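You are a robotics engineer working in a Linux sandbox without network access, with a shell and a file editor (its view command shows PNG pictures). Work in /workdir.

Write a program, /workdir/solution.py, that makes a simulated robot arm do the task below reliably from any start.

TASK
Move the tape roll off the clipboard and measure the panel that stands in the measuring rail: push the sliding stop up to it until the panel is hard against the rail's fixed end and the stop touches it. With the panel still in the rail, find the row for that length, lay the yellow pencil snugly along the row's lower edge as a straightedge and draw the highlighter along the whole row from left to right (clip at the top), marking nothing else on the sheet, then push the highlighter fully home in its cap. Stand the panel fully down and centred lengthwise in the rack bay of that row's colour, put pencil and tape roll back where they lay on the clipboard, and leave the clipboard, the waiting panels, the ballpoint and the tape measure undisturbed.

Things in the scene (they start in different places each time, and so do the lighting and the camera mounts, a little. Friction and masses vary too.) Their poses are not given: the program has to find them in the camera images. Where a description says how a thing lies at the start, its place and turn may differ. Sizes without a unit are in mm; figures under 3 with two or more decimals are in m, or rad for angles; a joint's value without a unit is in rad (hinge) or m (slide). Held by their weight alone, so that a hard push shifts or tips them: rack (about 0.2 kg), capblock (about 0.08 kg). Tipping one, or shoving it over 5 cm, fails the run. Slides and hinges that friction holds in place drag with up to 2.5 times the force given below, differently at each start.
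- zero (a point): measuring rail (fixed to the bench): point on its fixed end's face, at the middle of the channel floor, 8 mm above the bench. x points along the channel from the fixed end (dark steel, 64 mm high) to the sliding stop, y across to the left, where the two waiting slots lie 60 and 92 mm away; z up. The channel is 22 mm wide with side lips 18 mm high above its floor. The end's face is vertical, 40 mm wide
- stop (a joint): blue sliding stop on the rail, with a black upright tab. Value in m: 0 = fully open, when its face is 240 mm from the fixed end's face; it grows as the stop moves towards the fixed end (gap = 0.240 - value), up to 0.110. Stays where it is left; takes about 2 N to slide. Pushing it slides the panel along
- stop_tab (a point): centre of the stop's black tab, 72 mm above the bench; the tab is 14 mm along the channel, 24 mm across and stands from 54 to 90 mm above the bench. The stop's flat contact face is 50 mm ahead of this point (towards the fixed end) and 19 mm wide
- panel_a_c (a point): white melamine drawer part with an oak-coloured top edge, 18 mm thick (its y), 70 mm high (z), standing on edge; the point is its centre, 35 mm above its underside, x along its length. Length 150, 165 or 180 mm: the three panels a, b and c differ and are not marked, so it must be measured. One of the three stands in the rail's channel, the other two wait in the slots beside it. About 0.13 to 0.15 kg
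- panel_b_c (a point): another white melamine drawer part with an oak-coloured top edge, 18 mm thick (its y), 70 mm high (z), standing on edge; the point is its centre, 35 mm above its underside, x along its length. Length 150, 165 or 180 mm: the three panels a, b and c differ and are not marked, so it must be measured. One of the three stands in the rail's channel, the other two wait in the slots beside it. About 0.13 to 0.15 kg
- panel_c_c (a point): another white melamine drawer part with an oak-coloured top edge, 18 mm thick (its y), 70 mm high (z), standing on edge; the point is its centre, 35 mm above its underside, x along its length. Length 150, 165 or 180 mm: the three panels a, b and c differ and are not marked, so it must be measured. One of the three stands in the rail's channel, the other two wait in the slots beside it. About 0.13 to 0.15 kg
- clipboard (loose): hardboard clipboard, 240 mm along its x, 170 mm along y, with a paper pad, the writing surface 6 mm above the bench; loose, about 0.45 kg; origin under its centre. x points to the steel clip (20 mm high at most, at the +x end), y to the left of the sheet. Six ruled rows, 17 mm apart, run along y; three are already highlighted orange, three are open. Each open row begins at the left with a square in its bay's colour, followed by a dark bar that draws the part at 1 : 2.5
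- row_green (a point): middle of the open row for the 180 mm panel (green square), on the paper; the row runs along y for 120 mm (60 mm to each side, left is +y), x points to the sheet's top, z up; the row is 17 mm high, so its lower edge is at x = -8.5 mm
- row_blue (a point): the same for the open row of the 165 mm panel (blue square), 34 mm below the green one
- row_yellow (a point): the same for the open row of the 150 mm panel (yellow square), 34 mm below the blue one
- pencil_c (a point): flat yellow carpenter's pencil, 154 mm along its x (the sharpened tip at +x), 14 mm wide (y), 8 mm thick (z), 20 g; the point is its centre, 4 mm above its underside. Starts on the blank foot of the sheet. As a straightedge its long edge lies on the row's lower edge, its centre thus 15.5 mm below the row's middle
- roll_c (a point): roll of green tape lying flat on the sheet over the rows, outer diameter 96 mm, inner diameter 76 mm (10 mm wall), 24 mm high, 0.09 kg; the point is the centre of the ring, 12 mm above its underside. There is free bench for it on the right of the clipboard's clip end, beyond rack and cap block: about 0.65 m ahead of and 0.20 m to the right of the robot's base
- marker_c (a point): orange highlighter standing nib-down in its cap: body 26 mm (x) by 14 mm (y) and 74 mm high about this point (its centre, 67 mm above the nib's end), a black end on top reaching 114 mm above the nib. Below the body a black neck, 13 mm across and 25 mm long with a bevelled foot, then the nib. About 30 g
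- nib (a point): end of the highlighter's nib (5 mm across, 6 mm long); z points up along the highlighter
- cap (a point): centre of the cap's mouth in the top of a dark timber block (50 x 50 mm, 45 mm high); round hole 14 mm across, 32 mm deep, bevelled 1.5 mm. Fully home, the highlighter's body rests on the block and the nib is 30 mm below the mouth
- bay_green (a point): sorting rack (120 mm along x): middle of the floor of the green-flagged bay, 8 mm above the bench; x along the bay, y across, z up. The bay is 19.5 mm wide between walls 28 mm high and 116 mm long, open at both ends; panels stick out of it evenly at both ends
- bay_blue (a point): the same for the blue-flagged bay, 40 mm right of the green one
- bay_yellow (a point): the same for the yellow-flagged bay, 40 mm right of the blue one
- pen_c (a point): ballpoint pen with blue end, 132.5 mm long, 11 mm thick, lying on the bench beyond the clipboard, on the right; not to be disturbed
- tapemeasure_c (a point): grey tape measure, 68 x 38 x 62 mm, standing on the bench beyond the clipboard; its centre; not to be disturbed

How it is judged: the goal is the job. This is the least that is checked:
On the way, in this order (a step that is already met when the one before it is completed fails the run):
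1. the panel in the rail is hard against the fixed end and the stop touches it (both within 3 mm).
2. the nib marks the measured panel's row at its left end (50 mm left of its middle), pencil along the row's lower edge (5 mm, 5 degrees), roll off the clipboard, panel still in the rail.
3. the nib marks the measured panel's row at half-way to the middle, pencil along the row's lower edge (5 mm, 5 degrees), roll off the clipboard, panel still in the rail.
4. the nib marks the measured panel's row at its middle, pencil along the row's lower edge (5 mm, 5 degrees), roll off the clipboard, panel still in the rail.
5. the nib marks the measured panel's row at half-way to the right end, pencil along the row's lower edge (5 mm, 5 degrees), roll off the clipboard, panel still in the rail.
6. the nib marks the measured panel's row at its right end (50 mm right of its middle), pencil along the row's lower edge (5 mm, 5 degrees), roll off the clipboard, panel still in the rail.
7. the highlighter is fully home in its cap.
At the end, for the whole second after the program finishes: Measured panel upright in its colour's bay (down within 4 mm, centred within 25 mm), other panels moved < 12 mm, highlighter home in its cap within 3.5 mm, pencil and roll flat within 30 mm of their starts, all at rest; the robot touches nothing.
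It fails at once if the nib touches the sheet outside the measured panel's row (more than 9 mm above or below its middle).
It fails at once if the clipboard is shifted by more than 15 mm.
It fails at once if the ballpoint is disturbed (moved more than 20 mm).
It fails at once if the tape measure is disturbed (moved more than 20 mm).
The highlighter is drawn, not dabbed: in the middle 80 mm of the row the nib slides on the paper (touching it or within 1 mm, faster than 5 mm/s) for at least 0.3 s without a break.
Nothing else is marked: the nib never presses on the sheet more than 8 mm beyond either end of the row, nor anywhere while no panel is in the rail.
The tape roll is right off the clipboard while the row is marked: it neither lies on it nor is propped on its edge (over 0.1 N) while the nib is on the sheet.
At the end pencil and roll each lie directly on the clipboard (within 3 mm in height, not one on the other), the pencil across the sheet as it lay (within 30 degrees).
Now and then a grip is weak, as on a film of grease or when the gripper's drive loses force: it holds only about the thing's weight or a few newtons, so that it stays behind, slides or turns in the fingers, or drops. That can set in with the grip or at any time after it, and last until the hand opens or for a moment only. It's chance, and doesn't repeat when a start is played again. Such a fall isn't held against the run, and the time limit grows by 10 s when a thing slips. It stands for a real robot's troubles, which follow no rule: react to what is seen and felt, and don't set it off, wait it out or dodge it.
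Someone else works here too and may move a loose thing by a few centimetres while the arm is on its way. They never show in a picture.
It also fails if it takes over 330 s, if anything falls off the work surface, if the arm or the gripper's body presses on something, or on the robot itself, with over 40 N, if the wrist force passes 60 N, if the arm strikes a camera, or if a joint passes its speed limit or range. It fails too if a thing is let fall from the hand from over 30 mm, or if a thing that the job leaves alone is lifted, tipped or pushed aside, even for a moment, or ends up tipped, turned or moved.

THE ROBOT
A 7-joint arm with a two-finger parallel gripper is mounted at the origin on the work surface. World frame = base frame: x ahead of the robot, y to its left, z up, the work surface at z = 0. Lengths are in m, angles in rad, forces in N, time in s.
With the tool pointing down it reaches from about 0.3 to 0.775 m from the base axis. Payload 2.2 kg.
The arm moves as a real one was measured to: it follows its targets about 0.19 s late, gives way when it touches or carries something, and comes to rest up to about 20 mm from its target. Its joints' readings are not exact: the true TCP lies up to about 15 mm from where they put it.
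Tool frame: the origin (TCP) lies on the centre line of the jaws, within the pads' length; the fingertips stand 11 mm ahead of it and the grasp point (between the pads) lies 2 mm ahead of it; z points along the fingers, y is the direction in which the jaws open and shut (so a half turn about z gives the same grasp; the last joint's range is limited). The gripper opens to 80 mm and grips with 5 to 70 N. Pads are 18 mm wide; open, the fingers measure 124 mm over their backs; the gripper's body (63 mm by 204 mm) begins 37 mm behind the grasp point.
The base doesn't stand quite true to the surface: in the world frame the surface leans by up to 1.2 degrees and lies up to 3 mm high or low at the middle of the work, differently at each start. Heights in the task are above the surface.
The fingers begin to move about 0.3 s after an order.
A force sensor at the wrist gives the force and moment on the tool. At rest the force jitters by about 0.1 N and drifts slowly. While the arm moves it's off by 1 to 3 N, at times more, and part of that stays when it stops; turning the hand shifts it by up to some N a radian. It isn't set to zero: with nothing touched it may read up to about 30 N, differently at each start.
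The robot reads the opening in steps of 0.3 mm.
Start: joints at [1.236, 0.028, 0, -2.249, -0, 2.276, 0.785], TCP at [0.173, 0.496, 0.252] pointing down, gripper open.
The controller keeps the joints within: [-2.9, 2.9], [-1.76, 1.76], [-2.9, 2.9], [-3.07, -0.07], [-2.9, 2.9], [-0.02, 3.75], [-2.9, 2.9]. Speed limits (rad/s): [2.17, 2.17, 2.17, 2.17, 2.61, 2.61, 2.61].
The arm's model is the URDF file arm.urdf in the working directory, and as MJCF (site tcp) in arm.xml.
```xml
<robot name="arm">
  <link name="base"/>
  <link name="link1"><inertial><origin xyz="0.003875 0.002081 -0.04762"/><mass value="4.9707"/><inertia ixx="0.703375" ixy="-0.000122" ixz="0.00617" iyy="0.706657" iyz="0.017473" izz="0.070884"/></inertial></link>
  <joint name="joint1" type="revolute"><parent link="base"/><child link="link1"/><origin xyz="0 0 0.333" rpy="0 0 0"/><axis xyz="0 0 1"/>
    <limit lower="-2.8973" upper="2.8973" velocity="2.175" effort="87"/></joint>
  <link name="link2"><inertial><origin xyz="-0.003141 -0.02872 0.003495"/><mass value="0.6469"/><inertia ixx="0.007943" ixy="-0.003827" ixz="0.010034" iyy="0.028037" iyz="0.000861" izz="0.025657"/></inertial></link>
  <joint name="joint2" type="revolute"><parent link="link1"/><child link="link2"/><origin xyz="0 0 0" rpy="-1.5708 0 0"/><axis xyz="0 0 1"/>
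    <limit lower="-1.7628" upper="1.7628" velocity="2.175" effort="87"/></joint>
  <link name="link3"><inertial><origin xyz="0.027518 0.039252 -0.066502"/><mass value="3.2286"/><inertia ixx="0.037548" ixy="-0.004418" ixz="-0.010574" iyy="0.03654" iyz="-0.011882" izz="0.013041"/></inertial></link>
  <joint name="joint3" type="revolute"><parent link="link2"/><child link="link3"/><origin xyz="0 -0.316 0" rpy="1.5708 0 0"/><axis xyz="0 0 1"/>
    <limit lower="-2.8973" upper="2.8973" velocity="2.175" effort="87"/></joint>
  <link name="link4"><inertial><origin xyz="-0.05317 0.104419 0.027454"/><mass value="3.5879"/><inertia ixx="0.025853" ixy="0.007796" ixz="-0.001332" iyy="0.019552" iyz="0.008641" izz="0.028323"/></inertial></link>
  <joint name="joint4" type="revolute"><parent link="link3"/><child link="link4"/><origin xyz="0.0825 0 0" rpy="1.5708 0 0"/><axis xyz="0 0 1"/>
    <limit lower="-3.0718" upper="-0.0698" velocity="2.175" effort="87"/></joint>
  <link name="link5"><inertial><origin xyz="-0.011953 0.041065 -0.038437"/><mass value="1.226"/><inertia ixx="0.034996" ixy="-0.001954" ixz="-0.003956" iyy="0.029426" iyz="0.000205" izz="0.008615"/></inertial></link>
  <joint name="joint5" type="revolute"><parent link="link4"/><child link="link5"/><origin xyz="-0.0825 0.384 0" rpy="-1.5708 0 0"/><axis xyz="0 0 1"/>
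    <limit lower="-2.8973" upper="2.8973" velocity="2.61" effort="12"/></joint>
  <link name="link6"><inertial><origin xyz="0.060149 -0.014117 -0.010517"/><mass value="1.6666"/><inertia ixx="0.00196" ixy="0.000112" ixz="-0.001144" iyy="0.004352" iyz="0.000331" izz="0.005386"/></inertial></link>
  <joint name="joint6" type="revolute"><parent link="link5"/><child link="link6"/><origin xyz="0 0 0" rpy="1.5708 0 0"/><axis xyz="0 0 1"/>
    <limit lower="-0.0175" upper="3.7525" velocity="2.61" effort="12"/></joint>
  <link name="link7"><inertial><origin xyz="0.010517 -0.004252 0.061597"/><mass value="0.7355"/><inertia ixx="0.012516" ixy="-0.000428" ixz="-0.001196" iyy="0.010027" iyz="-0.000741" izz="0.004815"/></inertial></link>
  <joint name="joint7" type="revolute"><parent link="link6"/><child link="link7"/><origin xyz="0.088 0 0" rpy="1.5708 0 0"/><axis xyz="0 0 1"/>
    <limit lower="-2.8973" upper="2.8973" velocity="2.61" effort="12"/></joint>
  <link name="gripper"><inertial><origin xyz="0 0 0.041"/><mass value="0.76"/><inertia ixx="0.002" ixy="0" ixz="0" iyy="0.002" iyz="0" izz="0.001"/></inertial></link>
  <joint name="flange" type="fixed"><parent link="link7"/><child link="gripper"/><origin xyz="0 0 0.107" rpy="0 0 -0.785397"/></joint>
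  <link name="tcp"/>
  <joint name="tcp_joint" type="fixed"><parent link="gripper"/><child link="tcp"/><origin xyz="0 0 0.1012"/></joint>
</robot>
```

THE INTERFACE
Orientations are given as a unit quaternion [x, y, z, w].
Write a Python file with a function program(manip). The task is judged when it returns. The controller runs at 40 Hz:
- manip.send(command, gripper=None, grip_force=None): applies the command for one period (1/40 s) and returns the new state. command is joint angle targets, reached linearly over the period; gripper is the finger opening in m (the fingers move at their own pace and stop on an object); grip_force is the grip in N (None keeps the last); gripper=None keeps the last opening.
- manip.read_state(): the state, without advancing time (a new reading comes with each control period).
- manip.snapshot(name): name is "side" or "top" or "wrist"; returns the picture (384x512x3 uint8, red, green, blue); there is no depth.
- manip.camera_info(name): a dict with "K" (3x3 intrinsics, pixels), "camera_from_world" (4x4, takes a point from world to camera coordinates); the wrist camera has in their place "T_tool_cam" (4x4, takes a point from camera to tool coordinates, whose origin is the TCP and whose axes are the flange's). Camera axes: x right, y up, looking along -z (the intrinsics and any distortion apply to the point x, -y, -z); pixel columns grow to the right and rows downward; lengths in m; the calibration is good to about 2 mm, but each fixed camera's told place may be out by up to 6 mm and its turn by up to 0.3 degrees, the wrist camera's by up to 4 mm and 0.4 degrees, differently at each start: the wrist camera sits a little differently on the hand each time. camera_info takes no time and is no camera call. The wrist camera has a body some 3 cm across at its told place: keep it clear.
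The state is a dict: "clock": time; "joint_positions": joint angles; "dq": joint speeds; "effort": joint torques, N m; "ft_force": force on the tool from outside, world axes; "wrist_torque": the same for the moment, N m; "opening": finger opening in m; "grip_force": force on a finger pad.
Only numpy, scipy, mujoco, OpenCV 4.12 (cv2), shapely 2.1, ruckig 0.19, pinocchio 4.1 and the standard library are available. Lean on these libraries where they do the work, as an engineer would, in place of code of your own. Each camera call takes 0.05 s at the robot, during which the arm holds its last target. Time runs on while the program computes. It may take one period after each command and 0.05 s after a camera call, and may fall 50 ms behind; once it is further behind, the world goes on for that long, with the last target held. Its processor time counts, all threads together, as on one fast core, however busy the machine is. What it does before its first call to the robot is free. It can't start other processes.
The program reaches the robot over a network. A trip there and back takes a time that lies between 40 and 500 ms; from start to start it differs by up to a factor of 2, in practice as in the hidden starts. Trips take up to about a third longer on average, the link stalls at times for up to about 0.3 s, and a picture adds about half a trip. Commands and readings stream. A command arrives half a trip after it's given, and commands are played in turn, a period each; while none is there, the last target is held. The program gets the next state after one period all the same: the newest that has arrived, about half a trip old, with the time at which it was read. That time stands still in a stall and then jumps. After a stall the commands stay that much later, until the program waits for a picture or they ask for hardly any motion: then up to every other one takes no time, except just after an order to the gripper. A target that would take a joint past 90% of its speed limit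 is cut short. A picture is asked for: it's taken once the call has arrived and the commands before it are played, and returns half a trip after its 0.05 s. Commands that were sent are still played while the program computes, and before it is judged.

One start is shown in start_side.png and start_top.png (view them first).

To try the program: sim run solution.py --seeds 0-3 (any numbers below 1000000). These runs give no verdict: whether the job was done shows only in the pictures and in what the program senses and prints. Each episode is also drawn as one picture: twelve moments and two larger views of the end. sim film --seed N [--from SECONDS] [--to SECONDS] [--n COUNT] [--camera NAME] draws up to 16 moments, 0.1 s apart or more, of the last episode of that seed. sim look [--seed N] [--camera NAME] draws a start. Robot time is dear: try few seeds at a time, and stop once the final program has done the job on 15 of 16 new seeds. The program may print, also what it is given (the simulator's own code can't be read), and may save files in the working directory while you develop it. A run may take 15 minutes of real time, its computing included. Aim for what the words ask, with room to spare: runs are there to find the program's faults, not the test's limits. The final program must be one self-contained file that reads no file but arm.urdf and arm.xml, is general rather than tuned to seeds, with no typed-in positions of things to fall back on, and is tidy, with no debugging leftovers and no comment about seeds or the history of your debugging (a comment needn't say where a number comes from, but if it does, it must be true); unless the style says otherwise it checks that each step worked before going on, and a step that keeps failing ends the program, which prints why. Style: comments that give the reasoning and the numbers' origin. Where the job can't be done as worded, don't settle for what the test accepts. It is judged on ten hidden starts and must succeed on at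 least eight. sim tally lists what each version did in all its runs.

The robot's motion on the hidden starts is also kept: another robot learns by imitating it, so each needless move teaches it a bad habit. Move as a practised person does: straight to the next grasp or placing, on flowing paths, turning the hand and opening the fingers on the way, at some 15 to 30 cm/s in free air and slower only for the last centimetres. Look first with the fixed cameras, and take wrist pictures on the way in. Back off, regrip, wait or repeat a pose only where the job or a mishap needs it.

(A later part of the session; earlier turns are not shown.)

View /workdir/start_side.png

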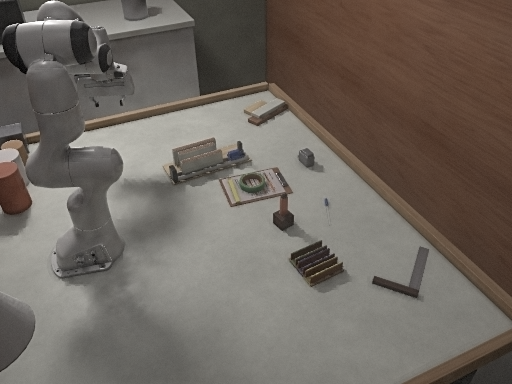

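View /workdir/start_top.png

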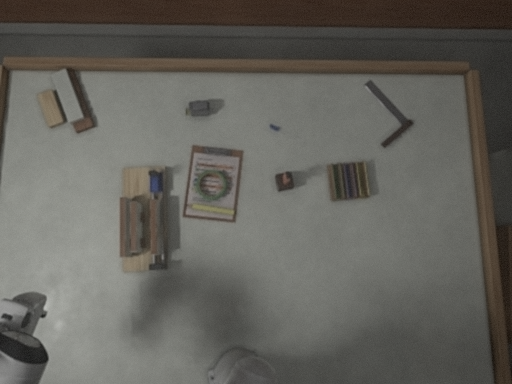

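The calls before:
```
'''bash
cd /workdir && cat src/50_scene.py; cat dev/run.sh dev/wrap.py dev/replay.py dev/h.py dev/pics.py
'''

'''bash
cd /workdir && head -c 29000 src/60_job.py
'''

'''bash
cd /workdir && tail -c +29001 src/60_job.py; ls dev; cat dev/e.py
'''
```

```text

# ---------------------------------------------------------------- calibration

class Calibration:
    """Kalman filter for everything that is told only roughly, fed by the pictures the job needs anyway.

    Its state holds the errors of the joint readings, of both cameras' mounts and of the bench's
    plane, and x, y and yaw of each landmark: a thing with an exact model that stands level.
    Units are mm and degrees.
    """

    JOINTS, WRIST, TOP, PLANE = slice(0, 7), slice(7, 13), slice(13, 19), slice(19, 22)
    PLANAR = [0, 1, 5]  # x, y and yaw within a `nudge`

    def __init__(self, arm, vertical):
        self.arm = arm
        wrist, top = arm.manip.camera_info("wrist"), arm.manip.camera_info("top")
        self.intrinsics = {"wrist": wrist["K"], "top": top["K"]}
        self.mounts = {"wrist": wrist["T_tool_cam"] @ DOWN, "top": inv(top["camera_from_world"]) @ DOWN}
        # The joints' errors start from what this filter typically finds for this arm.
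        typical = [0., .25, .2, .1, 1.45, -1.25, -2.7]
        self.mean = np.r_[typical, np.zeros(13), np.degrees([-vertical[1], vertical[0]])]
        # For the cameras and the bench these follow from the stated tolerances.
        deviations = [.4, .3, .4, .4, .8, .8, 1.2, *[2.5] * 3, *[.25] * 3, *[3.5] * 3, *[.2] * 3, 2.5, .2, .2]
        self.covariance = np.diag(np.square(deviations))
        self.landmarks = {}
        self.publish()

    def base(self, mean):
        """The robot's base over the bench, whose height is given for the middle of the work."""
        height, *lean = mean[self.PLANE]
        return shift(550) @ inv(nudge([550, 0, height, *lean, 0]))

    def wrist_mount(self, mean):
        return self.mounts["wrist"] @ nudge(mean[self.WRIST])

    def camera(self, joints, mean=None):
        """Pose of the wrist camera at the joint readings `joints`, or of the top camera for None."""
        mean = self.mean if mean is None else mean
        if joints is None:
            return self.base(mean) @ self.mounts["top"] @ nudge(mean[self.TOP])
        tool = self.arm.kinematics(joints + np.radians(mean[self.JOINTS]))[0]
        return self.base(mean) @ tool @ self.wrist_mount(mean)

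    def landmark_pose(self, thing, mean):
        x, y, yaw = mean[self.landmarks[thing]]
        return lying(x, y, height_of(thing.pose), np.radians(yaw))

    def publish(self):
        self.arm.calibrate(self.base(self.mean), np.radians(self.mean[self.JOINTS]))
        for thing in self.landmarks:
            thing.pose = self.landmark_pose(thing, self.mean)

    def slopes(self, function, indices):
        """Jacobian of `function(mean)`, which depends only on the state at `indices`."""
        centre = function(self.mean)
        result = np.zeros((len(centre), len(self.mean)))
        for index in indices:
            result[:, index] = (function(self.mean + 0.01 * np.eye(len(self.mean))[index]) - centre) / 0.01
        return result

    def restart(self, thing, pose):
        """Know no more of a landmark than that it is near `pose`."""
        if thing not in self.landmarks:
            self.landmarks[thing] = np.arange(3) + len(self.mean)
            self.mean = np.r_[self.mean, np.zeros(3)]
            self.covariance = block_diag(self.covariance, np.eye(3))
        where = self.landmarks[thing]
        self.mean[where] = [*pose[:2, 3] / MM, np.degrees(yaw_of(pose))]
        self.covariance[where, :] = self.covariance[:, where] = 0
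        self.covariance[where, where] = np.square([30, 30, 10])

    def forget(self, thing):
        """Stop treating `thing` as a landmark, as when it is picked up."""
        self.landmarks.pop(thing, None)

    def see_fingertips(self, image):
        """Place the wrist camera by the fully open fingers, which stand dark against the bench."""
        def predict(mean):
            # The corners that outline the pads, as measured in calibrated pictures.
            corners = np.array([[5.9, -40, 9.4], [5.9, 40, 9.4], [-5.6, -40, 8.6], [-5.6, 40, 8.6]]) * MM
            pixels = apply(inv(self.wrist_mount(mean)), corners) @ self.intrinsics["wrist"].T
            return np.r_[pixels[:2, 1] / pixels[:2, 2], pixels[2:, 0] / pixels[2:, 2]]

        def peak(profile, first):
            i = profile[1:-1].argmax() + 1
            before, top, after = profile[i - 1:i + 2]
            return first + i + 0.5 * (before - after) / (before - 2 * top + after)

        down, right = np.gradient(cv2.GaussianBlur(np.float32(image).mean(2), (0, 0), 0.8))
        expected = predict(self.mean)
        seen = expected.copy()
        for k, inward in enumerate((1, -1)):
            row, column = int(expected[k]), int(expected[k + 2])
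            outer = slice(column - 30 * inward - 8, column - 30 * inward + 8)
            seen[k] = peak(-down[row - 25:row + 25, outer].mean(1), row - 25)
            lower = slice(int(seen[k]) + 36, int(seen[k]) + 44)
            seen[k + 2] = peak(inward * right[lower, column - 28:column + 28].mean(0), column - 28)
        slopes = self.slopes(predict, range(7, 13))
        variance = slopes @ self.covariance @ slopes.T + 0.7 ** 2 * np.eye(4)
        if (seen - expected) @ inv(variance) @ (seen - expected) > 30:
            raise Failure("the wrist camera does not show the fingertips where they should be")
        gain = self.covariance @ slopes.T @ inv(variance)
        self.mean = self.mean + gain @ (seen - expected)
        self.covariance = self.covariance - gain @ slopes @ self.covariance

    def see(self, view, thing, guess, others=(), reaches=(8, 5, 3, 2), model=None, enough=0.3):
        """Fit a landmark from the coarse pose `guess` and learn from it, if `enough` of its edges are found."""
        guess = inv(view.pose) @ guess
        if thing not in self.landmarks:
            thing.pose = view.pose @ guess
            self.restart(thing, thing.pose)
        # What a fit is good to at best, for the blur of the picture and the faults of the model.
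        noise = spread(2, 2, 8, 3, 3, .7) if view.joints is None else spread(.25, .25, .6, .4, .4, .08)

        def predict():
            def relative(mean):
                return inv(self.camera(view.joints, mean)) @ self.landmark_pose(thing, mean)
            centre = relative(self.mean)
            slopes = self.slopes(lambda mean: difference(centre, relative(mean)),
                                 [*range(22), *self.landmarks[thing]])
            return centre, slopes, slopes @ self.covariance @ slopes.T + noise

        # Fit as if the thing had been moved, then judge whether it has.
        expected, slopes, variance = predict()
        prior = variance + spread(30, 30, 0, 0, 0, 10)
        fitted = (model or thing).at(view.pose @ guess)
        share, information = view.fit(fitted, prior, others, reaches)
        if share < enough:
            return False
        found = inv(view.pose) @ fitted.pose
        planar = np.ix_(self.PLANAR, self.PLANAR)
        surprise = difference(expected, found)[self.PLANAR]
        if surprise @ inv((variance + inv(information + inv(prior)))[planar]) @ surprise > 16:
            self.restart(thing, fitted.pose)
            expected, slopes, variance = predict()

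        # The edges' pull on the pose, freed of the prior the fit was made with.
        pull = information @ difference(expected, found) + inv(prior) @ difference(guess, found)
        remaining = inv(information + inv(variance))
        gain = self.covariance @ slopes.T @ inv(variance)
        self.mean = self.mean + gain @ remaining @ pull
        self.covariance = self.covariance - gain @ (variance - remaining) @ gain.T
        self.publish()
        view.pose = self.camera(view.joints)
        return True

cd /workdir; cat src/*.py > solution.py; 
for s in "$@"; do ( (cat solution.py; sed "s#dev/new.pkl#dev/run_$s.pkl#" dev/wrap.py) > dev/logged_$s.py; sim run dev/logged_$s.py --seeds $s > dev/out_$s.txt 2>&1; rm dev/logged_$s.py ) ; cat dev/out_$s.txt; done

import pickle, time, traceback
_program=program
def program(manip):
    log=[];pics=[];views=[];J=[]
    st=Arm.step;sn=Arm.snapshot;ft=View.fit;se=View.search;ji=Job.__init__
    def init(self,m):ji(self,m);J.append(self)
    def step(self,t=None):
        st(self,t);log.append((self.command.copy(),self.state,self.target,self.tool_pose(self.state['joint_positions']),self.force_zero,np.zeros((2,7))))
    def snap(self,n):
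        im=sn(self,n);pics.append(dict(name=n,im=im,state=self.state,k=len(log),fits=[],searches=[]));return im
    def fit(self,thing,prior,others=(),reaches=(6,3.5,2)):
        p0=thing.pose;r=ft(self,thing,prior,others,reaches)
        pics[-1]['fits'].append((thing.name,r[0],self.pose,self.intrinsics,thing.blocks,thing.pose,p0,[(o.blocks,o.pose) for o in others],self.blind));return r
    def search(self,thing,*a,**k):
        r=se(self,thing,*a,**k);pics[-1]['searches'].append((thing.name,round(float(r),2)));return r
    Arm.step=step;Arm.snapshot=snap;View.fit=fit;View.search=search;Job.__init__=init
    try:_program(manip)
    except Exception:traceback.print_exc(file=__import__('sys').stdout)
    c=J[0].calibration
    print('cal',c.mean[np.r_[:13,19:22]].round(2).tolist())
    pickle.dump((log,pics,J[0].tints,c.mean),open('dev/new.pkl','wb'))
from h import *
class Fake:
    def __init__(s,pics,info):s.p=pics;s.i=0;s.info=info
    def read_state(s):return s.p[s.i]['state']
    def send(s,*a):return s.read_state()
    def snapshot(s,n):
        if n=='top':s.i=1
        return s.p[s.i]['im']
    def camera_info(s,n):return s.info[n+'_i']
def start(seed):
    log,pics,tints,cal=pickle.load(open(f'dev/run_{seed}.pkl','rb'));f=Fake(pics,pickle.load(open(f'dev/start_{seed}.pkl','rb')))
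    j=Job(f);j.arm.wait=lambda *a:0;j.arm.command=log[pics[1]['k']-1][0];j.survey();return j,f,cal
def at(j,f,k):f.i=k;return j.look()
if __name__=='__main__':
  for seed in sys.argv[1:]:
    j,f,cal=start(seed);c=j.calibration
    if seed=='0':cal=np.r_[-0.29,0.04,0.31,-0.11,1.31,-1.27,-2.32,-1.57,-1.39,-1.05,0,.34,-.08,np.zeros(6),4.8-.9*0,.69,.03]
    def rep(v):
        e=difference(lying(0,0,0,0),c.camera(v.joints)@inv(c.camera(v.joints,cal)));print('   dz',round(height_of(c.camera(v.joints))-height_of(c.camera(v.joints,cal)),1),'rot',e[3:],c.mean[:7],np.sqrt(np.diag(c.covariance))[:7])
    ft=View.fit
    def fit(s,t,*a,**k):r=ft(s,t,*a,**k);print('  ',t.name,round(r[0],2),pp(t.pose));return r
    View.fit=fit
    v=at(j,f,2);rep(v);print(j.see_rail(v));rep(v);im=show(v,[j.rail,j.stop]+[t for t in j.things if t.name=='panel'])
    v=at(j,f,3);j.see_clipboard(v);rep(v);j.see_flat(v,j.roll,60,[0]);j.see_flat(v,j.pencil,60,[-6,0,6]);View.fit=ft
    cv2.imwrite('dev/v.png',hs([im,show(v,[j.clipboard,j.roll,j.pencil])]))
import glob,pickle,sys,time
exec(''.join(open(f).read() for f in sorted(glob.glob('src/*.py'))))
import kin
np.set_printoptions(precision=2,suppress=True,linewidth=170)
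def wview(p,ci,d=(2.5,0,0)):
    i=ci['wrist'];return View(p[1],i['K'],kin.fk(p[3]['joint_positions'])[0]@shift(*d)@i['T_tool_cam']@DOWN)
def show(v,things,f=2,others=()):
    im=cv2.resize(np.clip(v.image[...,::-1]*1.25,0,255).astype(np.uint8),None,fx=f,fy=f,interpolation=cv2.INTER_CUBIC)
    for t in things:
        p=v.visible_edges(t,[o for o in [*things,*others] if o is not t])[0]
        for u in v.project(apply(t.pose,p)): cv2.circle(im,tuple(np.round(((u+.5)*f-.5)*8).astype(int)),8,(255,255,0),-1,cv2.LINE_AA,3)
    return im
def rect(v,pose,xr,yr,z,s=5):
    X,Y=np.meshgrid(np.arange(xr[1],xr[0],-1/s),np.arange(yr[1],yr[0],-1/s),indexing='ij')
    uv=v.project(apply(pose,np.c_[X.ravel(),Y.ravel(),X.ravel()*0+z]*MM)).reshape(*X.shape,2).astype(np.float32)
    im=np.clip(cv2.remap(v.image,uv,None,cv2.INTER_CUBIC)[...,::-1]*1.2,0,255).astype(np.uint8).copy()
    for x in range(-400,400,10):
        for y in range(-400,400,10):
            cv2.circle(im,(int((yr[1]-y)*s),int((xr[1]-x)*s)),1,(255,255,0),-1)
        cv2.putText(im,str(x),(0,int((xr[1]-x)*s)+4),0,.4,(255,255,255));cv2.putText(im,str(x),(int((yr[1]-x)*s)-10,12),0,.4,(255,255,255))
    return im
def pp(T):return np.r_[T[:3,3]/MM,np.degrees(Rotation.from_matrix(T[:3,:3]).as_euler('xyz'))]
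def hs(ims):
    h=max(i.shape[0] for i in ims);return np.hstack([np.pad(i,((0,h-i.shape[0]),(0,0),(0,0))) for i in ims])
def vs(ims):
    h=max(i.shape[1] for i in ims);return np.vstack([np.pad(i,((0,0),(0,h-i.shape[1]),(0,0))) for i in ims])
from h import *
log,pics,tints,cal=pickle.load(open(f'dev/run_{sys.argv[1]}.pkl','rb'));ims=[]
sel=[int(a) for a in sys.argv[2:]] or range(1,len(pics));f=1 if len(sel)>6 else 1.3 if len(sel)>4 else 2
for k in sel:
    p=pics[k];im=cv2.resize(np.uint8(np.clip(p['im'][...,::-1]*1.25,0,255)),None,fx=f,fy=f,interpolation=cv2.INTER_CUBIC)
    last={(x[0],round(x[5][1,3],1) if x[0]=='panel' and 0 else i if x[0]=='panel' else 0):x for i,x in enumerate(p['fits'])}
    print(k,round(p['state']['clock'],1),p['searches'],[(x[0],round(float(x[1]),2)) for x in last.values()])
    for n,s,vp,K,b,tp,p0,o,bl in last.values():
        v=View(p['im'],tints[p['name']],K,vp);v.blind=bl;t=Thing(n,b,tp)
        for u in v.project(apply(tp,v.visible_edges(t,[Thing('',*a) for a in o])[0])): cv2.circle(im,tuple(np.round(((u+.5)*f-.5)*8).astype(int)),5,(255,255,0),-1,cv2.LINE_AA,3)
    cv2.putText(im,f"{k} t={p['state']['clock']:.1f}",(5,15),0,.5,(0,255,255));ims.append(im)
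n=4 if f==1 else 3 if f==1.3 else 2
cv2.imwrite('dev/v.png',vs([hs(ims[i:i+n]) for i in range(0,len(ims),n)]))
```

```text

# ---------------------------------------------------------------- the job

class Mishap(Exception):
    """Something went wrong that another try may put right."""


# Parts of the hand as seen from above: x and y extents and depth of the lowest point, in the tool frame.
HAND = [((-32, 32), (-102, 102), -35),  # body
        ((56, 92), (-13, 23), -63),     # camera
        ((-11, 11), (-40, 40), 11)]     # fingers, opened to OPEN
OPEN = 36          # clears everything gripped here, yet fits inside the roll and beside the waiting panels
REACH = 775
TRIES = 4
TAB_TO_TCP = 57 + 11.5  # from the stop's face to its tab's back, and from the fingers' side to the TCP
CAP_MOUTH, CAP_DEPTH = 45, 30
PEN_GRIP = 88      # above the nib: on the highlighter's body, with its top clear of the hand's body
PANEL_GRIP = 60    # above the underside: the whole pad on the panel, the hand's body above the stop
WALL_HEIGHT = 28


class Job:
    def __init__(self, manip):
        self.arm = Arm(manip)
        self.rail, self.stop, self.rack = rail_model(), stop_model(), rack_model()
        self.clipboard, self.pencil, self.roll = clipboard_model(), pencil_model(), roll_model()
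        self.cap_block, self.highlighter = cap_block_model(), highlighter_model()
        self.panel, self.length = None, None
        self.things = []      # everything on the bench
        self.homes = {}       # where pencil and roll lay, in the clipboard's frame
        self.seen_closely = set()
        self.tints = {}
        self.calibration = None
        self.held, self.in_hand, self.grip_width = None, None, None

    def say(self, text):
        print(f"{self.arm.state['clock']:5.1f} s  {text}")

    def run(self):
        """The hand starts beside the rail, so the measuring comes before the roll."""
        self.survey()
        self.repeat("measuring", self.measure)
        self.repeat("parking the tape roll", self.park_roll)
        self.repeat("marking the row", self.mark_row)
        self.repeat("racking the panel", self.rack_panel)
        self.repeat("returning the pencil", lambda: self.lay_pencil(lambda: self.homes[self.pencil], 8))
        self.repeat("returning the tape roll", self.return_roll)

    def repeat(self, what, action):
        """Run a step, and again from a fresh look after a mishap."""
        for _ in range(TRIES):
            try:
                return action()
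            except Mishap as mishap:
                self.say(f"{what}: {mishap}")
                self.let_go()
                self.arm.fingers(OPEN)
                self.arm.wait(0.6)
        raise Failure(f"{what} failed {TRIES} times")

    # -- looking

    def survey(self):
        """Find everything roughly in the top picture, and calibrate what can be before moving."""
        arm = self.arm
        arm.wait(0.1)
        images = {name: arm.snapshot(name) for name in ("wrist", "top")}
        self.calibration = Calibration(arm, arm.find_vertical())
        self.calibration.see_fingertips(images["wrist"])
        for name, image in images.items():  # both show mostly bare bench
            self.tints[name] = np.median(image[80:300, 100:400].reshape(-1, 3), 0)
        view = View(images["top"], self.tints["top"], self.calibration.intrinsics["top"], self.calibration.camera(None))
        found = []

        def find(model, centre, span, turns, likeness, reach=REACH):
            model.pose = centre
            view.search(model, span, turns, 5, found, reach)
            if view.search(model, 15, (-5, -2.5, 0, 2.5, 5), 2.5, found) < likeness:
                raise Failure(f"the top camera does not show the {model.name}")
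            found.append(model)
            return model

        # The most distinctive things come first, and are then masked out.
        workspace, roughly_square = (shift(520), (270, 520)), range(-24, 25, 8)
        loaded_rail = find(loaded_rail_model(), *workspace, roughly_square, 0.4)
        self.clipboard.pose = find(loaded_clipboard_model(), *workspace, roughly_square, 0.3).pose
        self.rack.pose = find(rack_model(), *workspace, roughly_square, 0.4).pose
        self.cap_block.pose = find(capped_highlighter_model(), *workspace, (-30, 0, 30), 0.5).pose
        self.highlighter.pose = raised(self.cap_block.pose, CAP_MOUTH - CAP_DEPTH)
        beyond = self.clipboard.pose @ shift(230)
        tape_measure = find(tape_measure_model(), beyond, (120, 260), range(0, 180, 30), 0, np.inf)
        pen_end = find(pen_end_model(), beyond, (140, 320), (-20, 0, 20), 0, np.inf)
        # Its clear barrel hardly shows, so keep away from wherever it could lie.
        pen = Thing("ballpoint", [block((-40, 40), (-130, 130), (0, 11), GREY)], shift(*pen_end.pose[:3, 3] / MM))

        for thing, turns in ((self.roll, [0]), (self.pencil, (-6, -3, 0, 3, 6))):
            thing.pose = self.clipboard.pose @ lying(0, 0, PAPER, np.pi / 2)
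            if view.search(thing, (115, 50), turns, 2.5) < 0.25:
                raise Failure(f"the top camera does not show the {thing.name} on the clipboard")
            self.homes[thing] = inv(self.clipboard.pose) @ thing.pose

        self.rail.pose = loaded_rail.pose
        for thing, model in ((self.clipboard, None), (self.rail, loaded_rail)):
            self.calibration.see(view, thing, thing.pose, [self.roll, self.pencil], (2.5, 2), model)
        self.things = [self.rail, self.clipboard, self.roll, self.pencil, self.rack, self.cap_block,
                       self.highlighter, tape_measure, pen]

    def look(self):
        """A wrist picture from where the arm is."""
        arm = self.arm
        arm.wait(0.15)
        image = arm.snapshot("wrist")
        joints = np.array(arm.state["joint_positions"])
        view = View(image, self.tints["wrist"], self.calibration.intrinsics["wrist"], self.calibration.camera(joints))
        view.joints = joints
        view.blind = view.covered([fingers_model(arm.opening).at(arm.pose)])
        self.check_grip()
        return view

    def around(self, view, thing):
        """The other things in the picture, which may hide `thing` or form its background."""
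        if self.held:
            self.held.pose = self.arm.pose @ self.in_hand
        return [other for other in self.things if other is not thing
                and (other is self.held or view.sees(view.project(other.points())).any())]

    def see_landmark(self, view, thing, span=60, turns=range(-20, 21, 5), hidden_by=()):
        """Find a landmark near where it was and calibrate on it; False if it is not there."""
        others = self.around(view, thing)
        guess = thing.at(thing.pose)
        view.search(guess, span, turns, 2, [*hidden_by, *filter(None, [self.held])])
        return self.calibration.see(view, thing, guess.pose, others, enough=0.45)

    def see_clipboard(self, view):
        """Find the clipboard; what lies on it keeps its place on it."""
        riders = {thing: inv(self.clipboard.pose) @ thing.pose for thing in (self.pencil, self.roll)
                  if thing is not self.held and self.on_clipboard(thing.pose)}
        if not (self.see_landmark(view, self.clipboard, 14, (-2, 0, 2), riders)
                or self.see_landmark(view, self.clipboard)):
            raise Failure("the wrist camera does not show the clipboard")
        for thing, place in riders.items():
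            thing.pose = self.clipboard.pose @ place

    def on_clipboard(self, pose):
        return np.all(np.abs(offset(self.clipboard.pose, pose)[:2]) < (120, 85))

    def see_flat(self, view, thing, span):
        """Find pencil or roll, on the clipboard or the bench; False if it is not there."""
        def level(pose):
            return lying(*pose[:2, 3] / MM, PAPER * self.on_clipboard(pose), yaw_of(pose))

        guess, hidden_by = thing.at(level(thing.pose)), list(filter(None, [self.held]))
        others = self.around(view, thing)
        if thing is self.roll:
            likeness = view.search(guess, span, [0], 2, hidden_by)
        elif (likeness := view.search(guess, span, range(-12, 13, 4), 2, hidden_by)) < 0.8:
            view.search(guess, span, range(-90, 90, 6), 3, hidden_by)
            likeness = view.search(guess, 9, range(-4, 5, 2), 2, hidden_by)
        guess.pose = level(guess.pose)
        share, _ = view.fit(guess, spread(5, 5, 0, 0, 0, 3 * (thing is self.pencil)), others, (5, 3, 2))
        if likeness < 0.5 or share < 0.4:
            return False
        thing.pose = guess.pose
        if thing is self.pencil:
            self.orient_pencil(view)
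        return True

    def orient_pencil(self, view):
        """The barrel looks the same from both ends; the dark lead tells which is the tip."""
        def lead_contrast(pose):
            points = apply(pose, np.array([[74.5, y, 5] for y in (-5, 0, 5)]) * MM)
            if not view.sees(view.project(points)).all():
                return 0.3  # out of view: between a lead and none
            left, lead, right = view.colours_at(points, (1, 3)).mean(2)[0]
            return 1 - lead / max(left, right)

        reverse = self.pencil.pose @ lying(-20, 0, 0, np.pi)
        if lead_contrast(reverse) > lead_contrast(self.pencil.pose) + 0.2:
            self.pencil.pose = reverse

    # -- moving about

    def hand_parts(self, tool):
        """Outline (mm) and lowest height of each part of the hand, and of what it holds."""
        parts = [apply(tool, np.array([[x, y, depth] for x in xs for y in ys]) * MM) for xs, ys, depth in HAND]
        if self.held:
            parts.append(apply(tool @ self.in_hand, self.held.corners.reshape(-1, 3)))
        return [(corners[:, :2] / MM, corners[:, 2].min() / MM) for corners in parts]

    def obstacles(self):
        return [(thing.footprint(), thing.heights()[1]) for thing in self.things if thing is not self.held]

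    def clearance(self, tool, obstacles):
        """Sideways room in mm between the hand's body or camera and anything that reaches up to them."""
        return min([MultiPoint(outline).convex_hull.distance(footprint)
                    for outline, low in self.hand_parts(tool)[:2]
                    for footprint, top in obstacles if top > low - 6], default=np.inf)

    def roomiest(self, grips, poses, enough):
        """The first of `grips` that leaves `enough` room at all `poses`, or else the roomiest."""
        obstacles = self.obstacles()
        return max(grips, key=lambda grip: min(enough, *(self.clearance(pose @ grip, obstacles) for pose in poses)))

    def route(self, goal, opening=None):
        """Waypoints to `goal`: straight there, but arching over whatever is in the way."""
        start, obstacles = self.arm.target, self.obstacles()
        travel, rotation = goal[:3, 3] - start[:3, 3], rotvec(goal @ inv(start))
        parts = []
        for share in np.linspace(0, 1, 7):
            tool = turn(*share * rotation) @ start
            tool[:3, 3] = start[:3, 3] + share * travel
            parts.append(self.hand_parts(at_height(tool, 0)))
        cruise = 0
        for sweep in zip(*parts):
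            swept = MultiPoint(np.vstack([outline for outline, _ in sweep])).convex_hull
            low = min(low for _, low in sweep)
            cruise = max([cruise] + [top + 18 - low for footprint, top in obstacles if swept.distance(footprint) < 15])
        path = []
        if height_of(start) < cruise - 5:
            path.append(Via(at_height(start, cruise), speed=250, blend=22))
        path.append(Via(at_height(goal, max(cruise, height_of(goal))), blend=15, opening=opening))
        if height_of(goal) < cruise:
            path.append(Via(goal, speed=250))
        return path

    def go(self, *path, limit=None):
        """Move, watching the grip; True if something pushed up against the hand with `limit` N."""
        def halt():
            return self.grip_lost() or (limit is not None and self.arm.force()[2] > limit)
        halted = self.arm.move(*path, until=halt)
        self.check_grip()
        return halted

    def rise(self, height):
        self.go(Via(raised(self.arm.target, height)))

    # -- gripping

    def grip_lost(self):
        return self.held is not None and self.arm.opening < self.grip_width - 2

    def check_grip(self):
        if self.grip_lost():
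            raise Mishap(f"the {self.held.name} slipped out of the fingers")

    def grasp(self, thing, tool, width, force, mass, clear):
        """Come down to `tool` from `clear` mm above it, and close on a part `width` mm thick."""
        arm = self.arm
        arm.tare()
        if self.go(Via(raised(tool, clear), speed=250, blend=clear), Via(tool, speed=110), limit=7):
            raise Mishap("the fingers came down on something")
        arm.fingers(0, force)
        arm.wait(0.4)
        arm.wait(1.5, lambda: arm.state["grip_force"] > 0.7 * force or arm.opening < width - 3)
        if abs(arm.opening - width) > 3:
            raise Mishap(f"the fingers closed to {arm.opening:.0f} mm instead of {width}")
        # Closing centres the thing between the pads and squares it up to them, but does not
        # undo the hand's small errors along the pads.
        self.in_hand = shift(*offset(arm.pose, tool) * [1, 0, 1]) @ inv(tool) @ thing.pose
        self.held, self.grip_width, arm.payload = thing, arm.opening, mass
        self.calibration.forget(thing)

    def release(self):
        """Open the fingers, which set off 0.3 s after the order."""
        self.arm.fingers(OPEN)
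        self.arm.wait(0.3)
        self.check_grip()
        self.let_go()
        self.arm.wait(0.25)

    def let_go(self):
        if self.held:
            self.held.pose = self.arm.pose @ self.in_hand
        self.held, self.arm.payload, self.arm.press = None, 0., 0.

    def tool_for(self, pose):
        """Tool pose that puts the held thing at `pose`."""
        return pose @ inv(self.in_hand)

    def see_in_hand(self, view, prior):
        """Check how the held thing sits in the fingers, and allow for it."""
        thing, tool = self.held, self.arm.pose
        others = self.around(view, thing)
        expected = thing.pose
        share, _ = view.fit(thing, prior, others, (8, 5, 3, 2))
        self.say(f"{thing.name} in hand {share:.2f} {difference(expected, thing.pose).round(1)}")
        if np.abs(difference(expected, thing.pose)).max() > 2.5:
            self.in_hand = inv(tool) @ thing.pose

    # -- measuring

    def find_panels(self, view):
        """The three panels with their lengths; the one in the channel comes first."""
        along, across = np.arange(-25, 250, 0.5), np.linspace(-3, 3, 5)
        spans = []
        for slot in SLOTS:
            points = np.array([[x, slot + y, FLOOR + 70] for x in along for y in across]) * MM
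            colours = view.colours_at(apply(self.rail.pose, points), (len(along), len(across))).mean(1) + 15
            redness = np.clip(np.log(colours[:, 0] / colours[:, 1]), 0.05, 0.35)
            # The oak strip is a red stretch that begins and ends with a step.
            step = np.convolve(redness, np.repeat([3., -3.], 6), "same")
            step[:6] = step[-6:] = 0
            total = np.cumsum(redness - 0.22) - step
            score = total[None] - total[:, None]
            score[np.abs(along[None] - along[:, None] - 165) > 28] = -np.inf
            spans.append(along[list(np.unravel_index(score.argmax(), score.shape))])
        seen = np.diff(spans).ravel()
        # The camera's height is not calibrated yet, so go by the three lengths' proportions.
        lengths = min(permutations(ROW_X), key=lambda lengths: np.ptp(seen / lengths))
        if np.ptp(seen / lengths) > 0.05:
            raise Mishap(f"the panels look {seen} mm long, which fits no arrangement")
        return [panel_model(length).at(self.rail.pose @ shift(np.mean(span), slot, FLOOR))
                for length, span, slot in zip(lengths, spans, SLOTS)], lengths

    def see_rail(self, view):
        """Find rail, panels and stop; returns the length the panel in the channel seems to have."""
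        rail, stop = self.rail, self.stop
        loaded = loaded_rail_model().at(rail.pose)
        view.search(loaded, 35, (-4, -2, 0, 2, 4), 2.5)
        rail.pose = loaded.pose
        panels, lengths = self.find_panels(view)
        guesses = {thing: inv(view.pose) @ thing.pose for thing in (*panels, rail)}
        for thing, guess in guesses.items():
            if not self.calibration.see(view, thing, view.pose @ guess, panels if thing is rail else []):
                raise Mishap(f"the wrist camera does not show the {thing.name}")
        stop.pose = rail.pose @ shift(195)
        if view.search(stop, (65, 20), [0], 2) < 0.4:
            raise Mishap("the wrist camera does not show the stop")
        view.fit(stop, spread(4, 2, 0, 0, 0, 0), [rail], (4, 2))
        self.panel = panels[0]
        self.things = [thing for thing in self.things if thing.name not in ("panel", "stop")] + [*panels, stop]
        return lengths[0]

    def measure(self):
        """Push the stop up to the panel, and read the length from where it comes to a halt."""
        arm, rail = self.arm, self.rail

        def pushing(gap):
            """The closed fingers on the back of the tab."""
            return rail.pose @ shift(gap + TAB_TO_TCP, 0, 72) @ DOWN

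        self.go(*self.route(rail.pose @ shift(228, 30, 325) @ DOWN))  # the whole rail is in view from here
        looks_like = self.see_rail(self.look())
        behind = pushing(offset(rail.pose, self.stop.pose)[0] + 12)
        arm.fingers(0, 40)
        self.go(Via(raised(behind, 60), blend=45), Via(behind, speed=150))
        arm.tare()
        # Aim far enough through the end for the push to well exceed the drag of stop and
        # panel (6 N at most), so that a halt can only be the fixed end.
        for through in (20, 30, 40, 50):
            self.go(Via(pushing(looks_like - through), speed=100))
            arm.rest()
            push = arm.force() @ rail.pose[:3, 0]
            if push > 9:
                break
        gap = offset(rail.pose, arm.pose)[0] - TAB_TO_TCP
        self.go(Via(pushing(gap + 5), speed=120))
        self.stop.pose = rail.pose @ shift(gap)
        if push < 9 or abs(gap - looks_like) > 6:
            raise Mishap(f"the stop halted at {gap:.0f} mm with {push:.0f} N, but the panel looks {looks_like} mm long")
        self.length = looks_like
        self.calibration.forget(self.panel)
        self.panel.pose = rail.pose @ shift(self.length / 2, 0, FLOOR)
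        self.say(f"stop home with {push:.0f} N at {gap:.1f} mm: the {self.length} mm panel, {COLOUR_NAME[self.length]}")

    # -- roll and pencil

    def find_flat(self, thing, grip):
        """Hover over pencil or roll and find it; returns the tool pose that grips it."""
        for _ in range(TRIES):
            self.go(*self.route(raised(grip(), 100), OPEN))
            view = self.look()
            if self.on_clipboard(thing.pose):
                self.see_clipboard(view)
            if self.see_flat(view, thing, 60):
                self.note_home(thing)
                tool = grip()
                if apart(tool, self.arm.target) < 55 and np.linalg.norm(rotvec(inv(tool) @ self.arm.target)) < 0.5:
                    return tool
            else:
                self.go(Via(at_height(self.arm.target, 330)))
                if not self.see_flat(self.look(), thing, 200):
                    raise Failure(f"the {thing.name} is nowhere to be seen")
        raise Failure(f"cannot get a close look at the {thing.name}")

    def note_home(self, thing):
        """The first close look gives a thing's place more exactly than the top camera did."""
        if thing not in self.seen_closely:
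            self.seen_closely.add(thing)
            place = inv(self.clipboard.pose) @ thing.pose
            if apart(place, self.homes[thing]) > 20:
                # It has lain in two places now; half-way is near both.
                self.say(f"the {thing.name} has been moved by {apart(place, self.homes[thing]):.0f} mm")
                place[:2, 3] = (place[:2, 3] + self.homes[thing][:2, 3]) / 2
            self.homes[thing] = place

    def set_down(self, pose, lift):
        """Carry the held thing to `pose`, let it down the last `lift` mm gently, and release it."""
        tool = self.tool_for(pose)
        self.go(*self.route(raised(tool, lift)), Via(raised(tool, -1), speed=45))
        self.release()

    def take_roll(self, *goals):
        """Pinch its wall with the jaws along x, where the hand's body has room.

        The fingertips stay 11 mm up, above the pencil that may lie next to it.
        """
        def grip():
            self.roll.pose = lying(*self.roll.pose[:3, 3] / MM, yaw_of(self.clipboard.pose) + np.pi / 2)
            places = [lying(*pose[:3, 3] / MM, yaw_of(self.roll.pose)) for pose in (self.roll.pose, *goals)]
            return self.roll.pose @ self.roomiest([shift(0, side, 22) @ DOWN for side in (43, -43)], places, 15)
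        self.grasp(self.roll, self.find_flat(self.roll, grip), 10, 40, 0.09, 26)

    def parking_place(self):
        """Bare bench for the held roll, as near as may be to where the task says there is some."""
        obstacles = self.obstacles()
        places = [(x, y) for x in range(340, 730, 10) for y in range(-480, 200, 10) if 400 < np.hypot(x, y) < 730]
        for x, y in sorted(places, key=lambda place: np.hypot(place[0] - 650, place[1] + 200)):
            # 48 mm is the roll's radius; the rest is room for errors and for the panel's overhang.
            if all(Point(x, y).distance(footprint) > 48 + 32 for footprint, _ in obstacles):
                pose = lying(x, y, 0, yaw_of(self.roll.pose))
                if self.clearance(self.tool_for(pose), obstacles) > 30:
                    return pose
        raise Failure("there is no free place for the tape roll")

    def park_roll(self):
        self.take_roll()
        self.set_down(self.parking_place(), 20)

    def return_roll(self):
        self.take_roll(self.clipboard.pose @ self.homes[self.roll])
        home = self.clipboard.pose @ self.homes[self.roll]
        self.set_down(lying(*home[:2, 3] / MM, PAPER, yaw_of(self.roll.pose)), 20)
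        self.rise(100)
        view = self.look()
        self.see_clipboard(view)
        if not self.see_flat(view, self.roll, 40) or apart(self.roll.pose, home) > 10:
            raise Mishap("it does not lie where it was put")
        self.say(f"tape roll back, {apart(self.roll.pose, home):.1f} mm from its place")

    def pencil_goal(self, place):
        """`place` on the clipboard, with the tip pointing the way that needs the least turning."""
        goal = at_height(self.clipboard.pose @ place, PAPER)
        return goal @ turn(z=np.pi * (goal[:3, 0] @ self.pencil.pose[:3, 0] < 0))

    def lay_pencil(self, place, tolerance):
        """Lay the pencil at `place()` on the clipboard, within `tolerance` mm across and degrees."""
        def grip():
            # As near its middle as leaves the hand's body room; the camera goes on the left.
            goal = self.pencil_goal(place())
            flip = turn(z=np.pi * (yaw_of(goal) < 0))
            grips = [shift(along, 0, 12.5) @ flip @ DOWN for along in (-4, -19, 11, -34, 26)]
            return self.pencil.pose @ self.roomiest(grips, (self.pencil.pose, goal), 10)

        self.grasp(self.pencil, self.find_flat(self.pencil, grip), 14, 25, 0.02, 20)
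        self.set_down(self.pencil_goal(place()), 14)
        self.rise(95)
        view = self.look()
        self.see_clipboard(view)
        if not self.pencil_lies_at(view, place(), tolerance):
            raise Mishap("the pencil does not lie true")

    def pencil_lies_at(self, view, place, tolerance):
        if not self.see_flat(view, self.pencil, 30):
            return False
        along, across, *_, angle = difference(self.pencil_goal(place), self.pencil.pose)
        self.say(f"pencil lies {across:+.1f} mm across, {along:+.1f} mm along, {angle:+.1f} degrees from its place")
        return max(abs(across), abs(angle), abs(along) / 2) < tolerance

    # -- highlighter

    def straightedge(self):
        """The pencil's place with its long edge on the row's lower edge."""
        return lying(ROW_X[self.length] - 15.5, 0, PAPER, np.pi / 2)

    def mark_row(self):
        self.repeat("laying the straightedge", lambda: self.lay_pencil(self.straightedge, 2.2))
        drawn = self.repeat("drawing", self.draw)
        self.repeat("capping the highlighter", self.recap)
        if not drawn:
            raise Mishap("the straightedge has been moved")

    def see_capped(self, view):
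        """Find the cap block and the highlighter in it; returns how far in mm that is from home."""
        cap, pen, home = self.cap_block, self.highlighter, CAP_MOUTH - CAP_DEPTH
        both = capped_highlighter_model().at(cap.pose)
        view.search(both, 60, [0], 2)
        cap.pose, pen.pose = both.pose, raised(both.pose, home)
        if not self.see_landmark(view, cap, 14, range(-42, 43, 6), [pen]):
            raise Failure("the wrist camera does not show the cap block")

        def fitted(height, yaw, reaches):
            guess = pen.at(lying(*cap.pose[:2, 3] / MM, height, yaw))
            share, _ = view.fit(guess, spread(.3, .3, 4, 1, 1, 6, pivot=(0, 0, 20)), [cap], reaches)
            return share, height_of(guess.pose), yaw_of(guess.pose)

        # It may stand turned in its cap, or part of the way out.
        for height in home + np.arange(0, 31, 8):
            best = max(fitted(height, yaw, (6,)) for yaw in np.radians(range(-75, 91, 15)))
            share, height, yaw = fitted(*best[1:], (5, 3, 2))
            if share > 0.55:
                pen.pose = lying(*cap.pose[:2, 3] / MM, height if height > home + 2 else home, yaw)
                return height - home
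        raise Failure("the highlighter is not in its cap")

    def take_highlighter(self):
        pen = self.highlighter
        for _ in range(TRIES):
            hover = lying(*self.cap_block.pose[:2, 3] / MM, 185, yaw_of(self.clipboard.pose)) @ DOWN
            self.go(*self.route(hover, OPEN))
            self.see_capped(self.look())
            if apart(pen.pose, hover) < 40:
                break
        self.grasp(pen, pen.pose @ shift(z=PEN_GRIP) @ DOWN, 14, 45, 0.03, 48)

    def see_highlighter_in_hand(self, view):
        self.see_in_hand(view, spread(1, .1, 4, .1, 3, .1, pivot=(0, 0, PEN_GRIP)))

    def draw(self):
        """One stroke along the row; False, with nothing marked, if the straightedge is out of place."""
        arm = self.arm

        def nib(across, height):
            # Half a millimetre above the middle leaves the neck 2.5 mm clear of the pencil.
            return self.tool_for(self.clipboard.pose @ shift(ROW_X[self.length] + 0.5, across, PAPER + height))

        self.take_highlighter()
        self.go(*self.route(nib(59, 32)))
        view = self.look()
        self.see_clipboard(view)
        self.see_highlighter_in_hand(view)
        if not self.pencil_lies_at(view, self.straightedge(), 3.5):
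            return False
        arm.tare()
        self.go(Via(nib(59, 8), speed=100, blend=4), Via(nib(59, -1), speed=25))
        arm.press = 1.5
        for depth in (1, 3, 5, 7, 9):
            if depth > 1:
                self.go(Via(nib(59, -depth), speed=25))
            arm.rest()
            if arm.force(6)[2] > 0.9:
                break
        else:
            raise Failure("the nib does not reach the paper")
        self.say(f"nib {arm.force(6).round(1)} {offset(nib(59, 0), arm.pose).round(1)}")
        self.go(Via(nib(-59, -depth), speed=90))
        arm.rest()
        self.say(f"nib {arm.force(6).round(1)} {offset(nib(-59, 0), arm.pose).round(1)}")
        arm.press = 0
        return True

    def recap(self):
        arm, cap = self.arm, self.cap_block

        def nib(height):
            return self.tool_for(lying(*cap.pose[:2, 3] / MM, CAP_MOUTH + height, yaw))

        if self.held:
            yaw = yaw_of(self.clipboard.pose)
            for _ in range(TRIES):
                self.go(*self.route(nib(25)))
                view = self.look()
                if not self.see_landmark(view, cap):
                    raise Failure("the wrist camera does not show the cap block")
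                self.see_highlighter_in_hand(view)
                arm.tare()
                blocked = self.go(Via(nib(5), speed=90, blend=3), Via(nib(0.5 - CAP_DEPTH), speed=45), limit=3.5)
                if not blocked or offset(nib(0), arm.pose)[2] > 15:
                    break
                self.say("the highlighter caught on the cap's rim")
            else:
                raise Failure("the highlighter does not go into its cap")
        else:
            self.take_highlighter()
            yaw = yaw_of(self.highlighter.pose)
            self.go(Via(nib(-CAP_DEPTH), speed=45))
        arm.press = 6
        arm.wait(0.5)
        arm.press = 0
        arm.wait(0.1)
```

```text
  self.release()
        self.rise(80)
        proud = self.see_capped(self.look())
        if proud > 2:
            raise Mishap(f"it stands {proud:.0f} mm proud")
        self.say(f"highlighter home ({proud:+.1f} mm)")

    # -- panel

    def bay(self):
        return self.rack.pose @ shift(0, BAY_Y[self.length], FLOOR)

    def take_panel(self):
        """By its top edge; off centre if the hand's body would otherwise meet the highlighter at the rack."""
        panel = self.panel
        grips = [shift(along, 0, PANEL_GRIP) @ DOWN for along in (0, 15, -15, 30, -30, 45, -45, 58, -58)]
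        grip = self.roomiest(grips, [self.bay()], 15)
        self.go(*self.route(raised(panel.pose @ grip, 110), OPEN))
        if not self.see_landmark(self.look(), panel, 30, range(-3, 4)):
            raise Failure("the panel does not stand where it can be gripped")
        self.grasp(panel, panel.pose @ grip, 18, 60, 0.14, 30)

    def lower_into_bay(self):
        """The bay leaves 0.75 mm a side. If the panel lands on a wall, feel for the gap to either side."""
        arm = self.arm

        def panel_at(height, aside=0.):
            return self.tool_for(self.bay() @ shift(0, aside, height))

        def height():
            return offset(self.bay(), arm.pose @ self.in_hand)[2]

        arm.tare()
        self.go(Via(panel_at(WALL_HEIGHT + 5), speed=90))
        side = None
        for aside in (0, 1.1, -1.1, 2.2, -2.2, 3.3, -3.3):
            if aside:
                self.go(Via(panel_at(WALL_HEIGHT + 2, side * aside), speed=80))
                arm.rest()
            self.go(Via(panel_at(-2, (side or 0) * aside), speed=40), limit=3)
            arm.rest()
            self.say(f"bay {aside} {arm.force(6).round(1)} {difference(self.bay(), arm.pose @ self.in_hand).round(1)}")
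            if height() < WALL_HEIGHT - 8:
                break
            side = side or 1
        else:
            raise Failure("the panel does not go into its bay")
        if height() > 1.5:
            self.go(Via(panel_at(-4, (side or 0) * aside), speed=40))

    def rack_panel(self):
        self.take_panel()
        self.go(*self.route(self.tool_for(raised(self.bay(), WALL_HEIGHT + 27))))
        view = self.look()
        if not self.see_landmark(view, self.rack):
            raise Failure("the wrist camera does not show the rack")
        self.see_in_hand(view, spread(2, .5, 4, .05, 4, .3, pivot=(0, 0, PANEL_GRIP)))
        self.lower_into_bay()
        self.release()
        self.rise(95)
        view = self.look()
        self.panel.pose = self.bay()
        share, _ = view.fit(self.panel, spread(5, 1, 5, .2, 1, .5), self.around(view, self.panel), (8, 5, 3, 2))
        along, _, up = offset(self.bay(), self.panel.pose)
        if share < 0.5 or up > 3.5:
            raise Mishap("the panel does not stand down in its bay")
        self.say(f"panel in the {COLOUR_NAME[self.length]} bay, {along:+.1f} mm from its middle, {up:+.1f} mm from its floor")


def program(manip):
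    job = Job(manip)
    try:
        job.run()
    except Failure as failure:
        job.say(f"giving up: {failure}")
    else:
        job.say("done")
a.py
a1.png
b.py
ba.py
c.py
cal0.npy
d.py
e.py
ex0.pkl
ex1.pkl
f.py
h.py
ident.py
ident2.py
kin.py
m0.png
m1.png
out_0.txt
out_1.txt
out_2.txt
out_3.txt
out_4.txt
pics.py
plot.py
probe0.pkl
refit.py
replay.py
run.sh
run_0.pkl
run_1.pkl
run_2.pkl
run_3.pkl
run_4.pkl
start_0.pkl
start_1.pkl
start_10.pkl
start_11.pkl
start_12.pkl
start_13.pkl
start_14.pkl
start_15.pkl
start_16.pkl
start_17.pkl
start_18.pkl
start_19.pkl
start_2.pkl
start_20.pkl
start_21.pkl
start_22.pkl
start_23.pkl
start_3.pkl
start_4.pkl
start_5.pkl
start_6.pkl
start_7.pkl
start_8.pkl
start_9.pkl
top_0.png
top_1.png
top_10.png
top_11.png
top_12.png
top_13.png
top_14.png
top_15.png
top_16.png
top_17.png
top_18.png
top_19.png
top_2.png
top_20.png
top_21.png
top_22.png
top_23.png
top_3.png
top_4.png
top_5.png
top_6.png
top_7.png
top_8.png
top_9.png
tr.py
v.png
v2.png
v3.png
wrap.py
from h import *
ims=[]
for s in range(24):
    d=pickle.load(open(f'dev/start_{s}.pkl','rb'));t0=time.process_time()
    im=d['top'];tint=np.median(im[100:300,100:400].reshape(-1,3),0);tint/=tint.mean()
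    v=View(im,tint,d['top_i']['K'],inv(d['top_i']['camera_from_world'])@DOWN);found=[];out=[]
    for t,turns in ((loaded_rail_model(),range(-24,25,8)),(clipboard_model(),range(-24,25,8)),(rack_model(),range(-24,25,8)),(capped_highlighter_model(),(-30,0,30)),(tape_measure_model(),range(0,180,30)),(pen_end_model(),(-20,0,20))):
        t.pose=shift(550,0,0);a=v.search(t,(330,520),turns,5,found);b=v.search(t,20,(-6,-3,0,3,6),2.5,found)
        found.append(t);out.append('%.2f %.2f %4d %4d %3d|'%(a,b,*pp(t.pose)[[0,1,5]]))
    c=found[1]
    for t,turns in ((roll_model(),[0]),(pencil_model(),(-8,-4,0,4,8))):
        t.pose=c.pose@lying(0,0,6,np.pi/2);a=v.search(t,(115,60),turns,2.5);found.append(t);out.append('%.2f %4d %4d %3d|'%(a,*pp(inv(c.pose)@t.pose)[[0,1,5]]))
    print(s,*out,round(time.process_time()-t0,2))
    o=cv2.resize(np.uint8(np.clip(v.image[...,::-1],0,255)),None,fx=1.5,fy=1.5)
    for t in found:cv2.polylines(o,[cv2.convexHull(np.int32(v.project(t.points())*1.5))],True,(255,255,0))
    ims.append(o[130:470,120:620])
cv2.imwrite('dev/v.png',vs([hs(ims[i*4:i*4+4]) for i in range(6)]))
```

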